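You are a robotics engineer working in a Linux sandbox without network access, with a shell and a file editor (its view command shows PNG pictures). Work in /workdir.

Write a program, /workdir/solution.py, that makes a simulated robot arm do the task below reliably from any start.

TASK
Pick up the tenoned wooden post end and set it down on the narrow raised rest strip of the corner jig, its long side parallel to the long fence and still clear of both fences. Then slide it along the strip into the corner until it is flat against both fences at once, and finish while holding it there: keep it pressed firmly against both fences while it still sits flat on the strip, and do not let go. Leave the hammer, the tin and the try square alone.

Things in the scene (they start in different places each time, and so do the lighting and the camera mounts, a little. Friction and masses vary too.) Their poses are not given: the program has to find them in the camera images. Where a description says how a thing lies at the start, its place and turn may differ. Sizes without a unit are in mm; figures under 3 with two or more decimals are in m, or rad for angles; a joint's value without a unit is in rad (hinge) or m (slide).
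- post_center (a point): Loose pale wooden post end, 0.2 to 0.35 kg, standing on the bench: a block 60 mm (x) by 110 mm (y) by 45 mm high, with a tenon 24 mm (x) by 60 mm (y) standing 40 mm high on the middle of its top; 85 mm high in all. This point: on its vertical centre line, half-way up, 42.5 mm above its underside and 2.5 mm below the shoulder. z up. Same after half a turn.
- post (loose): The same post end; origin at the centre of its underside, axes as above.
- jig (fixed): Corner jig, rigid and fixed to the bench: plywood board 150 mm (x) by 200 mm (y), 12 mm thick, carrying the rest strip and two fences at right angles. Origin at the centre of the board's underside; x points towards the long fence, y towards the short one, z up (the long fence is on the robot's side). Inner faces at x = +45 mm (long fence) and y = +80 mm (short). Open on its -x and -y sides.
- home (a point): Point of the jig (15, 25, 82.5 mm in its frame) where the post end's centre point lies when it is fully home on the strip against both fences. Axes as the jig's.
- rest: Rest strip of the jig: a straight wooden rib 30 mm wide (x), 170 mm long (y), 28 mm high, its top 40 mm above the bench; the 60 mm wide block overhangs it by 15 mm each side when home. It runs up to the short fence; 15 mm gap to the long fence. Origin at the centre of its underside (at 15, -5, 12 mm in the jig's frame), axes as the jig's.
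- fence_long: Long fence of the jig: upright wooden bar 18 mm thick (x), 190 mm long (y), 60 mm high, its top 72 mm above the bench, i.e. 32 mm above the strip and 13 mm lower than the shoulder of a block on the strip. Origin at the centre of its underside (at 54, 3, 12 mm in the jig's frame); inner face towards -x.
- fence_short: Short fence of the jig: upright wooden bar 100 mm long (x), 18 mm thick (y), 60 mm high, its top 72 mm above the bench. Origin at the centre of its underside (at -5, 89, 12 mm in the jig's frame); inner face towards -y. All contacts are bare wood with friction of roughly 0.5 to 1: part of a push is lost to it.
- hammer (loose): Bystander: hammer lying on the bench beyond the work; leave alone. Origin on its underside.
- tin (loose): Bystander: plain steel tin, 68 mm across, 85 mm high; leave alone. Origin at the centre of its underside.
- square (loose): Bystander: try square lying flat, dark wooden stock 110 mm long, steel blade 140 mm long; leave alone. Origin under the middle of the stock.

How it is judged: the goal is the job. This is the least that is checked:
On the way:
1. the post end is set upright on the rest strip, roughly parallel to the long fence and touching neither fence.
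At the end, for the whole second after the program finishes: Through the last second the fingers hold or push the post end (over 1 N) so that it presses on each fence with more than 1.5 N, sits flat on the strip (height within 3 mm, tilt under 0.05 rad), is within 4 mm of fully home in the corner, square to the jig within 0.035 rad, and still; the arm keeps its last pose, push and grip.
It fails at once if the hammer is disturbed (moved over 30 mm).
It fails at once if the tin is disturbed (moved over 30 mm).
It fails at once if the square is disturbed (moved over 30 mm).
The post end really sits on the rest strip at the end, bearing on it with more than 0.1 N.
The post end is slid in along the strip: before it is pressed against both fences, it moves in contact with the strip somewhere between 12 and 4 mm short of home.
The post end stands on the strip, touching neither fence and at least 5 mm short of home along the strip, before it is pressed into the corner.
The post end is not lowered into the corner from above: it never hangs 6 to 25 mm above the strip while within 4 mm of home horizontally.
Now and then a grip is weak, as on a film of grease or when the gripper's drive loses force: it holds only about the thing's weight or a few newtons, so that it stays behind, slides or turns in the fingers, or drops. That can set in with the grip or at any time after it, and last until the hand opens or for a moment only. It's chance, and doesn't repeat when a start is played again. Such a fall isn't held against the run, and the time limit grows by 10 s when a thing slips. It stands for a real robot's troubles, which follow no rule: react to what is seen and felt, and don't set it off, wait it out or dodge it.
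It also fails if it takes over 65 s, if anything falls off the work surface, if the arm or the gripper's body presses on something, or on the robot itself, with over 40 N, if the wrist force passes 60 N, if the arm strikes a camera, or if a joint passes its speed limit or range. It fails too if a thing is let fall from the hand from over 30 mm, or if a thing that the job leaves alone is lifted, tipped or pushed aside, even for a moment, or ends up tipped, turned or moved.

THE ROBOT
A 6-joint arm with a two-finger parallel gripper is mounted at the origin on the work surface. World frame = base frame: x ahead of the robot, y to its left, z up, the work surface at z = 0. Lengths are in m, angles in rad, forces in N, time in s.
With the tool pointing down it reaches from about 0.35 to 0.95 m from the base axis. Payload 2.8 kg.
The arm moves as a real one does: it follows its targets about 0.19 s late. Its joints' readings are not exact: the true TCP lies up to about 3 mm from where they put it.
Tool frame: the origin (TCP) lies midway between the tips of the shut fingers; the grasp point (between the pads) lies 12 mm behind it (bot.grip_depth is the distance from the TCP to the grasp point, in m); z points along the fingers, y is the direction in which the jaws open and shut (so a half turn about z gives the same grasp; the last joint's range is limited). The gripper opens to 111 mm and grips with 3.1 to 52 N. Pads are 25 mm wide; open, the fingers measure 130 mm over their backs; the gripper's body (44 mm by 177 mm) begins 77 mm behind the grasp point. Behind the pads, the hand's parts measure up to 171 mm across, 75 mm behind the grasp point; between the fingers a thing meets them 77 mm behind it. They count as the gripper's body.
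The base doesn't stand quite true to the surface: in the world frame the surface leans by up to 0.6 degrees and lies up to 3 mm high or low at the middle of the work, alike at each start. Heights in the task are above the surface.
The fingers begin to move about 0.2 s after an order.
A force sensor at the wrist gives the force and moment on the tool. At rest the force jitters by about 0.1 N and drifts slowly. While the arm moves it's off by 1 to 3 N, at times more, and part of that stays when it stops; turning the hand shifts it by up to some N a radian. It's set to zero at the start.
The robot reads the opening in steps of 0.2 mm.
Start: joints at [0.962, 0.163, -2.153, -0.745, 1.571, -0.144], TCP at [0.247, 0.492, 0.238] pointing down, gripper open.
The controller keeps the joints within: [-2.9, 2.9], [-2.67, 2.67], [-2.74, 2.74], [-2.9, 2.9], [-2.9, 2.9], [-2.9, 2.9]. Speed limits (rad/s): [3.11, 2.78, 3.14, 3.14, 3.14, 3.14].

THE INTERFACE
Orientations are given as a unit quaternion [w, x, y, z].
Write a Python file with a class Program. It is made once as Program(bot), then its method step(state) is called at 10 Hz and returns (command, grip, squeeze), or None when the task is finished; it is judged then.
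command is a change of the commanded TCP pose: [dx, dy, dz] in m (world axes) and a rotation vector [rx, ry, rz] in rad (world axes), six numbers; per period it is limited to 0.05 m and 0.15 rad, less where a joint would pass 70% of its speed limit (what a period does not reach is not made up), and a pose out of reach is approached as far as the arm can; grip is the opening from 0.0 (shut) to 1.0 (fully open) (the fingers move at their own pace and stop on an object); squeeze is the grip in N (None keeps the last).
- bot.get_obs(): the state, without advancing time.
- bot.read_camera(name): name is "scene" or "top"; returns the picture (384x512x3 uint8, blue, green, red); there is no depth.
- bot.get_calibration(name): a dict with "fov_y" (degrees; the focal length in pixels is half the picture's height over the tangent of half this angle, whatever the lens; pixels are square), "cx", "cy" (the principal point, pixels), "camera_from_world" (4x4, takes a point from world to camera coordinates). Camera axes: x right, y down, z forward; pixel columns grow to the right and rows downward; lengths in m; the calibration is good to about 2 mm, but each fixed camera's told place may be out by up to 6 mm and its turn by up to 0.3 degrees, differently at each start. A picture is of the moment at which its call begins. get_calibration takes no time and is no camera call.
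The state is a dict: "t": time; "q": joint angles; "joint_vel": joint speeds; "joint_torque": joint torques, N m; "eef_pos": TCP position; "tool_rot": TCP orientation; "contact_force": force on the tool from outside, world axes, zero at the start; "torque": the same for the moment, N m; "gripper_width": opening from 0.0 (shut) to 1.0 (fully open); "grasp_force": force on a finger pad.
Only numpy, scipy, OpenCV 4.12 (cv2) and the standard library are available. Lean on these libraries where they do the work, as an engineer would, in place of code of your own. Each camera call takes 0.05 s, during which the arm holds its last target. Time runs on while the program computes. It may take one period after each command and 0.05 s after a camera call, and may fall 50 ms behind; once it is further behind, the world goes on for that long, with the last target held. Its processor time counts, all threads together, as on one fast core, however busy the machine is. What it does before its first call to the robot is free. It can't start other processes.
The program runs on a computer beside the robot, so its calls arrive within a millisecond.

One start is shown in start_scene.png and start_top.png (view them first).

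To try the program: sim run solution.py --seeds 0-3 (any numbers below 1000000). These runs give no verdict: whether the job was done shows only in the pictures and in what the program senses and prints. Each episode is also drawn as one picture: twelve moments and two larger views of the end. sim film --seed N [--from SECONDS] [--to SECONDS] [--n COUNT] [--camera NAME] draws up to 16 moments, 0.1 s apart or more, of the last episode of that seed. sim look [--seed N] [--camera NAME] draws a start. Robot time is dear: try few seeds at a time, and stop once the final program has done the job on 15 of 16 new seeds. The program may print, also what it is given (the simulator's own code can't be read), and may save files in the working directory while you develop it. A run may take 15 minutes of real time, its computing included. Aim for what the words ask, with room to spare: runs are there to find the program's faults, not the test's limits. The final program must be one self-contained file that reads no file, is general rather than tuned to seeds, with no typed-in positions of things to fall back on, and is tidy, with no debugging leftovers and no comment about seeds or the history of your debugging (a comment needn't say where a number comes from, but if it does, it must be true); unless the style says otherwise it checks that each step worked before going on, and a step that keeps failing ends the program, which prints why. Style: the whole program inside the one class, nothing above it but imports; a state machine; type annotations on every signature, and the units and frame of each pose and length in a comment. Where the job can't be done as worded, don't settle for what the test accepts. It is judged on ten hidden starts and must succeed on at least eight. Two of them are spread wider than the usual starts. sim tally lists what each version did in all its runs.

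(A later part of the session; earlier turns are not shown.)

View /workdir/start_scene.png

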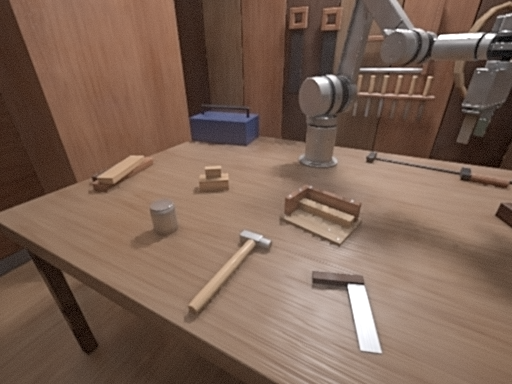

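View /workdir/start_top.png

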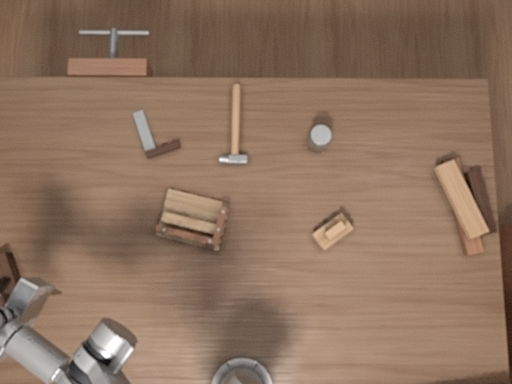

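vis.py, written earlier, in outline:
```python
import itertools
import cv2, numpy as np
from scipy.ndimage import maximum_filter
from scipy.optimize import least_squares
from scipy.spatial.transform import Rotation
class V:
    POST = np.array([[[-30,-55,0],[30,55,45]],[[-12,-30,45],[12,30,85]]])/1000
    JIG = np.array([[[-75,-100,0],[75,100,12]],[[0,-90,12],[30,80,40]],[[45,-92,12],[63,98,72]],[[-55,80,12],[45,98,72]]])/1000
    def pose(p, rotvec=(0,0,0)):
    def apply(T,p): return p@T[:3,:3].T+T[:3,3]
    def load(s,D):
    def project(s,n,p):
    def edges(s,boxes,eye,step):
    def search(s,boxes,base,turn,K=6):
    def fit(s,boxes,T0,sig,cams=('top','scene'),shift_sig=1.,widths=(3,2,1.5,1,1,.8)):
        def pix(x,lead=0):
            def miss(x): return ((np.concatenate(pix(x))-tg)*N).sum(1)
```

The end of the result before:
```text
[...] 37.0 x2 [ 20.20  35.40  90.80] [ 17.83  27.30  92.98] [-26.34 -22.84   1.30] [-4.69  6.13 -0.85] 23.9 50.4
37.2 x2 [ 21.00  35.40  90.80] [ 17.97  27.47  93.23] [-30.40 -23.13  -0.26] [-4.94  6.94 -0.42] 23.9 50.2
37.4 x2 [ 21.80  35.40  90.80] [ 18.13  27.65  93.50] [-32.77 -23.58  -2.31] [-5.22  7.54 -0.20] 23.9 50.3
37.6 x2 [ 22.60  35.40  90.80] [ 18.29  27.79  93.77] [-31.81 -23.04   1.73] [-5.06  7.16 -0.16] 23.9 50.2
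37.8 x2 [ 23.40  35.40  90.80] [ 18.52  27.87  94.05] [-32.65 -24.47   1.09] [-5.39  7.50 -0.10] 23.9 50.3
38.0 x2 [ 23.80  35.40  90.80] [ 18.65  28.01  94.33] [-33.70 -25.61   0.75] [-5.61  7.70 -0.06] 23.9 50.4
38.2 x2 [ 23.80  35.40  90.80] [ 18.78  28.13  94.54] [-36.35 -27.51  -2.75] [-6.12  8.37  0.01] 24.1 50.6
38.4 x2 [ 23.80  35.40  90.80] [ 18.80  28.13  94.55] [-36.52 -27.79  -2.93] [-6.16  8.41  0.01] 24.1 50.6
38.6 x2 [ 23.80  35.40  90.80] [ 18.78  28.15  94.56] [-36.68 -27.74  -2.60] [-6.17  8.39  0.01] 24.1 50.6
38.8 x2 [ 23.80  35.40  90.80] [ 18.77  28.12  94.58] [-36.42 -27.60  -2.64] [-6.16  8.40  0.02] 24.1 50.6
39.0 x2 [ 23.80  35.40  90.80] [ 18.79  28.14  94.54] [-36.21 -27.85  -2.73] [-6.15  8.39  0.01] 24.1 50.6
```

```bash
cd /workdir; cat > pl2.py <<'E'
import pickle,numpy as np
from scipy.spatial.transform import Rotation as R
np.set_printoptions(precision=1,suppress=True,linewidth=250,floatmode='fixed',sign=' ')
log,ims,J,P=pickle.load(open('data/probe.pkl','rb'))
Q=J[:3,:3];q0=None
for i,(ph,st,p) in enumerate(log):
    if st['t']<16.7: continue
    if q0 is None:q0=st['q'];R0=R.from_quat(st['tool_rot'],scalar_first=True)
    if i%3==0 and not 31.5<st['t']<34.5:print('%.1f'%st['t'],ph,(p-st['eef_pos'])@Q*1e3,st['contact_force']@Q,(st['q']-q0)*1e3,st['joint_torque'],(R.from_quat(st['tool_rot'],scalar_first=True)*R0.inv()).as_rotvec()@Q*1e3)
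print(q0)
E
python3 pl2.py; python3 -c "import matplotlib"
```

View /workdir/pics/film_15_0.png

```text
16.9 lower [ 0.1  0.5 -0.8] [ 0.1  0.0 -2.2] [-0.0 -0.0 -0.0  0.0 -0.0  0.0] [14.6 -8.8  2.4 -9.0  1.0  0.7] [ 0.0  0.0 -0.0]
17.4 down [ 0.1  0.4 -1.5] [-0.1 -0.1 -1.8] [-0.1  0.1 -0.0 -0.0 -0.0  0.0] [14.6 -7.0  2.4 -9.1  1.0  0.7] [ 0.1 -0.1 -0.1]
17.7 down [ 0.2  0.5 -1.6] [ 0.4  0.2 -2.6] [-0.1  3.0 -0.0 -2.7 -0.0 -0.0] [ 14.6 -10.6   1.2  -9.0   1.0   0.8] [ 0.2 -0.2 -0.1]
18.0 down [-0.1  0.2 -1.5] [ 0.6 -0.1 -2.3] [-0.1  5.4 -1.2 -5.8 -0.0 -0.0] [ 14.7 -10.5   2.9  -9.1   1.0   0.8] [ 0.5 -0.5 -0.0]
18.3 down [-0.1  0.3 -1.6] [-0.1 -0.1 -2.1] [-0.0  8.3 -1.5 -9.1 -0.1  0.0] [ 14.9 -10.6   2.9  -9.0   1.0   0.9] [ 0.5 -0.5 -0.0]
18.6 down [ 0.1  0.4 -1.7] [ 0.3  0.0 -1.6] [ -0.0  11.2  -1.4 -12.3   0.0   0.6] [ 15.1 -10.6   2.4  -9.0   1.0   0.6] [ 0.2 -0.3 -0.6]
18.9 down [ 0.2  0.5 -1.8] [-0.1 -0.2 -1.9] [ -0.0  14.1  -1.5 -15.5  -0.0   0.6] [ 15.4 -10.7   0.9  -9.0   1.0   0.4] [ 0.1 -0.0 -0.6]
19.2 down [-0.1  0.1 -1.5] [ 0.5 -0.0 -2.1] [ -0.1  17.0  -2.7 -18.7  -0.0   0.6] [ 15.8 -10.8   2.6  -9.1   1.0   0.1] [ 0.7 -0.7 -0.7]
19.5 down [-0.0  0.2 -1.6] [-0.2  0.0 -2.1] [ -0.1  19.9  -2.8 -22.0  -0.0   0.7] [ 16.2 -10.7   2.8  -9.0   1.0  -0.1] [ 0.5 -0.5 -0.8]
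19.8 down [ 0.1  0.4 -1.7] [ 0.4 -0.3 -1.9] [ -0.0  22.8  -2.8 -25.3  -0.0   0.6] [ 16.7 -10.8   2.3  -9.0   1.0  -0.3] [ 0.2 -0.2 -0.6]
20.1 down [ 0.2  0.5 -1.8] [ 0.0 -0.3 -2.0] [ -0.0  25.8  -2.8 -28.5   0.0   0.6] [ 17.2 -10.8   1.0  -9.0   1.0  -0.5] [ 0.0 -0.1 -0.6]
20.4 down [ 0.2  0.4 -1.7] [ 0.1 -0.2 -1.7] [ -0.0  28.7  -3.3 -31.8  -0.0   0.6] [ 17.8 -10.7   1.9  -8.9   1.0  -0.7] [ 0.2 -0.2 -0.6]
20.7 down [ 0.4  0.6 -1.6] [ 0.8  1.1  7.5] [ -0.0  30.9  -3.9 -36.5  -0.0   0.6] [18.4 -6.5  1.9 -7.2  1.0 -0.8] [-1.1  1.3 -0.6]
21.0 down [ 0.6  0.8 -1.6] [ 1.7  1.4  8.8] [  0.0  31.3  -3.9 -37.8  -0.0   0.6] [18.4 -5.3  1.8 -7.0  1.0 -0.8] [-1.7  1.9 -0.6]
21.3 down [ 0.6  0.7 -1.6] [ 1.5  1.3  8.6] [ -0.1  31.3  -3.9 -37.8   0.0   0.6] [18.4 -5.3  1.8 -7.0  1.0 -0.8] [-1.7  1.9 -0.7]
21.6 down [ 0.5  0.8 -1.6] [ 1.5  1.6  8.7] [ -0.0  31.4  -3.9 -37.8   0.1   0.6] [18.4 -5.3  1.8 -7.0  1.0 -0.8] [-1.7  1.8 -0.6]
22.1 x [ 1.3  0.9 -1.6] [-0.3  2.1  8.0] [  0.2  31.3  -3.9 -37.9  -0.1   0.7] [15.9 -5.7  1.4 -7.1  1.0 -0.8] [-1.7  2.0 -0.4]
22.4 x [ 1.8  1.4 -1.6] [-1.7  0.1  6.6] [  1.8  31.3  -4.2 -38.4  -0.2   0.6] [ 15.4 -10.0  -1.8  -7.1   1.0  -0.4] [-1.7  2.2  1.2]
22.7 x [ 2.3  1.7 -1.6] [-2.3  1.0 10.0] [  2.9  31.3  -6.2 -41.8  -0.2   0.6] [ 16.3 -14.8  -3.1  -5.8   1.0   0.1] [-2.7  3.4  2.3]
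23.0 x [ 2.7  1.9 -1.6] [-3.0  1.1 13.9] [  3.9  31.3  -8.0 -44.6  -0.3   0.6] [ 16.9 -19.6  -4.7  -4.8   1.0   0.6] [-3.3  4.2  3.3]
23.3 x [ 3.2  2.2 -1.6] [-4.0  1.5 18.3] [  5.0  31.3  -9.7 -47.4  -0.4   1.7] [ 17.5 -24.4  -6.3  -3.9   1.0   0.7] [-3.9  5.0  3.4]
23.6 x [ 3.7  2.4 -1.6] [-5.3  2.0 22.8] [  6.1  31.2 -11.3 -50.0  -0.4   2.9] [ 18.2 -29.2  -7.9  -3.0   1.0   0.7] [-4.6  5.9  3.2]
23.9 x [ 4.2  2.7 -1.6] [-5.8  2.7 26.8] [  7.2  31.2 -12.9 -52.8  -0.5   4.2] [ 18.8 -34.0  -9.6  -2.1   1.0   0.7] [-5.3  6.8  3.1]
24.2 x [ 4.8  2.9 -1.6] [-6.5  3.2 31.0] [  8.3  31.1 -14.6 -55.5  -0.6   5.6] [ 19.4 -38.8 -11.3  -1.2   1.0   0.7] [-6.1  7.7  2.8]
24.5 x [ 4.6  3.1 -1.6] [-6.6  0.6 28.6] [  9.9  30.1 -16.9 -56.7  -0.5   6.9] [ 18.0 -36.9 -11.4  -1.6   1.0   0.7] [-6.1  7.6  3.1]
24.8 x [ 4.5  3.1 -1.6] [-6.1  0.6 28.3] [ 11.3  29.1 -19.3 -58.3  -0.4   8.2] [ 18.2 -37.6 -11.3  -1.3   1.0   0.7] [-6.2  7.6  3.2]
25.1 x [ 4.5  3.2 -1.6] [-6.3 -0.1 27.7] [ 12.7  28.2 -21.7 -59.8  -0.4   9.6] [ 18.0 -37.5 -11.3  -1.3   1.0   0.7] [-6.1  7.5  3.2]
25.4 x [ 4.5  3.1 -1.6] [-6.3  0.1 27.9] [ 14.0  27.2 -24.1 -61.2  -0.5  10.9] [ 18.0 -37.5 -11.3  -1.3   1.0   0.7] [-6.1  7.6  3.2]
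25.7 x [ 4.5  3.2 -1.7] [-6.0  0.2 28.4] [ 15.4  26.2 -26.5 -62.7  -0.5  12.2] [ 18.0 -37.4 -11.3  -1.3   1.0   0.7] [-6.3  7.6  3.3]
26.0 x [ 4.6  3.2 -1.6] [-8.6 -0.4 25.9] [ 16.7  25.4 -28.9 -64.2  -0.5  13.7] [ 18.6 -37.8 -11.7  -1.3   1.0   0.7] [-6.2  7.7  3.1]
26.3 x [ 4.6  3.0 -1.7] [-15.3  -3.1  19.8] [ 17.0  25.0 -30.4 -66.0  -0.8  16.4] [ 21.6 -40.3 -13.2  -1.0   1.0   0.2] [-6.4  8.3  0.6]
26.6 x [ 4.5  3.0 -1.7] [-16.4  -3.5  19.0] [ 17.0  24.9 -30.8 -66.5  -0.9  17.0] [ 22.0 -41.0 -13.7  -0.9   1.0   0.1] [-6.5  8.5  0.1]
26.9 x [ 4.5  3.0 -1.7] [-16.4  -3.9  18.9] [ 17.0  24.9 -30.8 -66.6  -0.9  16.9] [ 22.0 -41.0 -13.7  -0.9   1.0   0.1] [-6.5  8.5  0.2]
27.2 x [ 4.6  3.0 -1.7] [-16.4  -3.6  18.9] [ 17.0  24.9 -30.8 -66.6  -0.9  16.9] [ 22.0 -41.0 -13.7  -0.9   1.0   0.1] [-6.6  8.5  0.1]
27.7 back [ 3.8  3.0 -1.7] [-16.6  -3.9  18.7] [ 17.0  24.9 -30.8 -66.6  -0.9  16.9] [ 21.6 -40.6 -13.3  -0.8   1.0   0.1] [-6.5  8.5  0.2]
28.0 back [ 2.6  3.0 -1.7] [-16.5  -3.8  18.7] [ 17.0  25.0 -30.8 -66.6  -0.9  17.0] [ 17.7 -36.4  -8.8   0.1   1.0  -0.3] [-6.5  8.6  0.1]
28.3 back [ 1.7  3.0 -1.7] [-16.4  -3.9  19.0] [ 17.0  24.9 -30.8 -66.6  -0.8  16.9] [ 13.6 -31.7  -3.4   1.2   1.0  -0.8] [-6.5  8.4  0.1]
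28.6 back [ 1.7  3.0 -1.7] [-16.4  -3.7  18.9] [ 17.0  25.0 -30.8 -66.6  -0.9  17.0] [ 12.2 -30.1  -1.1   1.7   1.0  -1.1] [-6.5  8.5  0.1]
28.9 back [ 1.8  3.0 -1.7] [-16.7  -3.8  18.9] [ 17.0  24.9 -30.8 -66.6  -0.9  16.9] [ 12.2 -30.0  -1.0   1.8   1.0  -1.1] [-6.5  8.5  0.2]
29.2 back [ 1.8  3.0 -1.7] [-16.4  -3.6  18.9] [ 17.0  24.9 -30.8 -66.6  -0.9  17.0] [ 12.2 -30.0  -1.0   1.8   1.0  -1.1] [-6.5  8.5  0.1]
29.5 y [ 1.7  3.6 -1.7] [-16.4  -4.0  19.0] [ 17.0  24.9 -30.8 -66.5  -0.8  16.9] [ 12.2 -30.0  -1.0   1.8   1.0  -1.1] [-6.5  8.5  0.2]
29.8 y [ 1.8  5.4 -1.7] [-16.3  -3.8  18.6] [ 17.0  24.9 -30.8 -66.6  -0.9  17.0] [  7.5 -35.3  -6.6   0.7   1.0  -1.5] [-6.5  8.5  0.1]
30.1 y [ 1.8  7.1 -1.7] [-17.2  -4.5  18.1] [ 16.9  24.9 -30.8 -66.6  -0.9  15.2] [  0.6 -43.3 -15.9  -1.2   1.0  -1.6] [-6.5  8.5  1.9]
30.4 y [ 1.4  7.9 -1.8] [-25.4  -8.3   9.9] [ 17.0  23.7 -34.4 -69.9  -3.1  13.6] [ -6.4 -43.4 -15.9  -0.5   1.8  -1.9] [-5.5 10.6  3.4]
30.7 y [ 1.4  8.1 -1.9] [-24.5  -8.2  11.1] [ 15.4  22.2 -38.3 -72.6  -4.2  10.3] [ -6.9 -43.7 -16.1  -0.4   2.2  -1.5] [-4.9 11.7  5.2]
31.0 y [ 1.3  8.1 -1.8] [-24.3  -8.3  11.5] [ 13.3  20.6 -42.5 -75.1  -4.2   8.0] [ -7.0 -43.7 -16.2  -0.4   2.2  -1.5] [-4.8 11.6  5.3]
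31.3 y [ 1.3  8.1 -1.8] [-24.0  -8.6  10.7] [ 11.0  18.9 -46.8 -77.6  -4.1   5.8] [ -7.1 -43.6 -16.2  -0.4   2.2  -1.5] [-4.8 11.5  5.2]
34.6 y [ 1.3  8.2 -1.8] [-22.1  -7.8  12.4] [ -14.1    1.5  -91.9 -104.8   -3.9  -19.7] [ -8.3 -42.3 -16.2  -0.5   2.2  -1.5] [-4.5 11.4  5.6]
34.9 y [ 1.3  8.1 -1.8] [-21.6  -8.5  12.6] [ -16.5   -0.0  -95.9 -107.2   -3.9  -22.1] [ -8.4 -42.2 -16.2  -0.5   2.2  -1.5] [-4.4 11.3  5.7]
35.2 y [ 1.3  8.2 -1.8] [-21.8  -8.1  12.4] [ -18.8   -1.6  -99.9 -109.7   -3.8  -24.5] [ -8.5 -42.1 -16.2  -0.5   2.2  -1.5] [-4.5 11.3  5.7]
35.5 y [ 1.1  8.2 -2.0] [-25.8 -21.0   2.4] [ -20.2   -2.3 -102.5 -112.9   -1.8  -26.7] [-11.5 -45.4 -19.2   0.2   1.5  -1.6] [-6.9 11.1  6.5]
35.8 y [ 1.1  8.1 -2.2] [-26.4 -23.3   0.9] [ -20.6   -2.6 -103.2 -113.8   -1.1  -27.3] [-12.0 -45.8 -19.8   0.3   1.3  -1.6] [-7.7 11.0  6.8]
36.1 y [ 1.2  8.1 -2.2] [-26.3 -22.8   1.2] [ -20.7   -2.6 -103.2 -113.9   -1.1  -27.4] [-12.0 -45.8 -19.8   0.3   1.3  -1.6] [-7.8 11.1  6.7]
36.4 y [ 1.1  8.1 -2.2] [-26.6 -22.7   1.3] [ -20.7   -2.6 -103.2 -113.9   -1.1  -27.3] [-12.0 -45.8 -19.8   0.3   1.3  -1.6] [-7.7 11.1  6.8]
36.9 x2 [ 2.0  8.1 -2.2] [-26.4 -22.6   1.4] [ -20.7   -2.7 -103.2 -113.9   -1.1  -27.4] [-11.6 -46.2 -20.2   0.2   1.3  -1.6] [-7.8 11.1  6.7]
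37.2 x2 [ 3.0  7.9 -2.4] [-30.4 -23.1  -0.3] [ -20.7   -3.2 -104.6 -115.7   -1.2  -27.6] [ -7.8 -45.5 -21.1   0.8   1.3  -1.2] [-8.3 12.0  7.0]
37.5 x2 [ 3.9  7.7 -2.8] [-32.4 -23.9  -1.5] [ -20.7   -4.3 -106.4 -117.7   -1.3  -27.7] [ -3.7 -45.6 -22.3   1.2   1.3  -0.6] [-9.1 13.0  7.1]
37.8 x2 [ 4.9  7.5 -3.2] [-32.6 -24.5   1.1] [ -20.7   -5.3 -108.3 -119.8   -1.2  -27.7] [  0.5 -45.5 -23.5   1.7   1.3  -0.1] [-10.0  13.9   7.1]
38.1 x2 [ 5.0  7.3 -3.7] [-35.4 -27.4  -1.8] [ -20.7   -6.4 -110.1 -122.0   -1.2  -27.7] [  4.3 -44.6 -24.7   2.1   1.3   0.4] [-10.8  14.9   7.1]
38.4 x2 [ 5.0  7.3 -3.7] [-36.5 -27.8  -2.9] [ -20.7   -6.5 -110.5 -122.5   -1.2  -27.8] [  4.6 -45.4 -25.1   2.2   1.3   0.6] [-11.0  15.2   7.2]
38.7 x2 [ 5.0  7.3 -3.8] [-36.4 -27.8  -2.9] [ -20.7   -6.5 -110.5 -122.6   -1.2  -27.7] [  4.6 -45.4 -25.1   2.2   1.3   0.6] [-11.1  15.2   7.2]
39.0 x2 [ 5.0  7.3 -3.7] [-36.2 -27.8  -2.7] [ -20.7   -6.5 -110.5 -122.6   -1.2  -27.7] [  4.6 -45.4 -25.1   2.2   1.3   0.6] [-11.0  15.2   7.1]
[ 0.2  0.6 -2.1 -1.1  1.6 -0.9]
Traceback (most recent call last):
  File "<string>", line 1, in <module>
    import matplotlib
ModuleNotFoundError: No module named 'matplotlib'
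```

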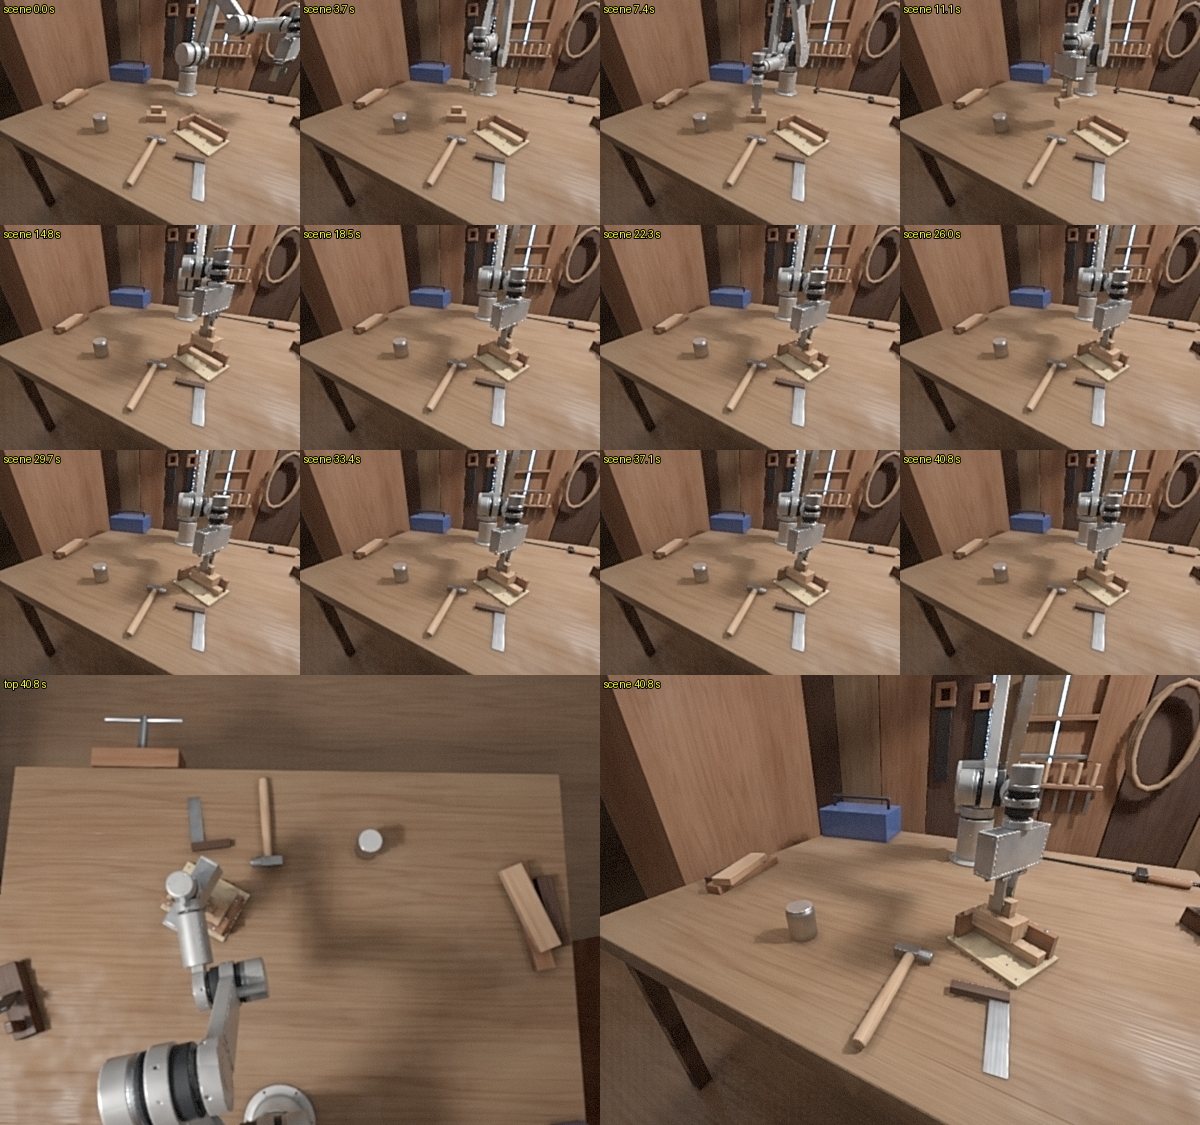

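```bash
cd /workdir; cat > kin.py <<'E'
import pickle,numpy as np
from scipy.optimize import least_squares
from scipy.spatial.transform import Rotation as R
from vis import V
np.set_printoptions(precision=4,suppress=True,linewidth=200)
log,ims,J,P=pickle.load(open('data/probe.pkl','rb'))
q=np.array([l[1]['q'] for l in log]);p=np.array([l[1]['eef_pos'] for l in log]);Z=R.from_quat([l[1]['tool_rot'] for l in log],scalar_first=True).as_matrix()[:,:,2]
def f(x):
    a=np.c_[q[:,1],q[:,1]-q[:,2],q[:,1]-q[:,2]+q[:,3]]
    r=np.sin(a)@x[:3];z=np.cos(a)@x[:3]+x[3]
    return (np.c_[r*np.cos(q[:,0])-x[4]*np.sin(q[:,0]),r*np.sin(q[:,0])+x[4]*np.cos(q[:,0]),z]+x[5]*Z-p).ravel()
r=least_squares(f,[.4,.4,.1,.2,.08,.3]);print(r.x,np.abs(r.fun).max(),r.fun.std())
v=V();v.load(ims['start']);T,sc,sh,_=v.fit(v.JIG,J,[.02,.02,.002,.003,.003,.2]);print(sh)
for k in('hover','low','down','x','y','end'):
    v.load(ims[k])
    for i,n in enumerate(('top','scene')): v.P[n][:2]+=sh[2*i:2*i+2,None]*v.P[n][2]
    e=v.apply(np.linalg.inv(T),ims[k]['obs']['eef_pos'])-[0,0,.0523]
    for sig in([.004,.01,.0005,.1,.005,.005],[.0005,.01,.01,.1,.005,.005]):
        F,s,_,_=v.fit(v.POST[:1],T@v.pose(e),sig,('scene',),.01)
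        L=np.linalg.inv(T)@F;print(k,e*1e3,L[:3,3]*1e3,R.from_matrix(L[:3,:3]).as_rotvec(),s)
E
python3 kin.py
```

```text
[0.4162 0.3506 0.2192 0.2974 0.0791 0.2319] 3.861699848783928e-11 1.3876461782336801e-11
[-0.3021  0.637  -0.0523  0.1275]
hover [  5.5123  -0.8664 106.4321] [  7.5154  -0.2949 106.2932] [ 0.0016 -0.0015 -0.0007] [np.float64(0.6076797128220592)]
hover [  5.5123  -0.8664 106.4321] [  5.6721  -1.4791 107.1977] [-0.0002 -0.0008 -0.0013] [np.float64(0.5932804930644064)]
low [ 5.2009 -0.7941 50.6916] [ 6.4174 -0.9365 50.5851] [ 0.0024 -0.0028  0.    ] [np.float64(0.6446219809505247)]
low [ 5.2009 -0.7941 50.6916] [ 5.3377 -1.4887 51.2121] [ 0.0008 -0.0022  0.0001] [np.float64(0.6439001560314456)]
down [ 4.6984 -1.0262 38.2132] [ 6.1627 -0.6083 38.2758] [ 0.0144 -0.0005  0.0003] [np.float64(0.665371980458311)]
down [ 4.6984 -1.0262 38.2132] [ 4.7278 -1.4339 39.3367] [ 0.0147 -0.0005 -0.0002] [np.float64(0.6608602507808053)]
x [17.5185 -3.2531 38.2719] [19.0795 -2.1308 38.2136] [ 0.0153 -0.0008  0.0013] [np.float64(0.626793883238713)]
x [17.5185 -3.2531 38.2719] [17.6317 -2.9524 39.1851] [ 0.0138 -0.0004  0.001 ] [np.float64(0.6223493649745349)]
y [18.1332 26.9971 38.8186] [19.0279 27.3085 38.7317] [0.008  0.0001 0.0005] [np.float64(0.6624751374885445)]
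y [18.1332 26.9971 38.8186] [18.2177 26.8144 39.1818] [0.0069 0.0004 0.0006] [np.float64(0.6601500713618389)]
end [19.0523 27.8424 40.4159] [18.535  26.1885 40.2969] [-0.0214  0.0019 -0.0003] [np.float64(0.6603588744742981)]
end [19.0523 27.8424 40.4159] [19.1169 26.5783 39.8032] [-0.021   0.0021 -0.0002] [np.float64(0.661244630532044)]
```

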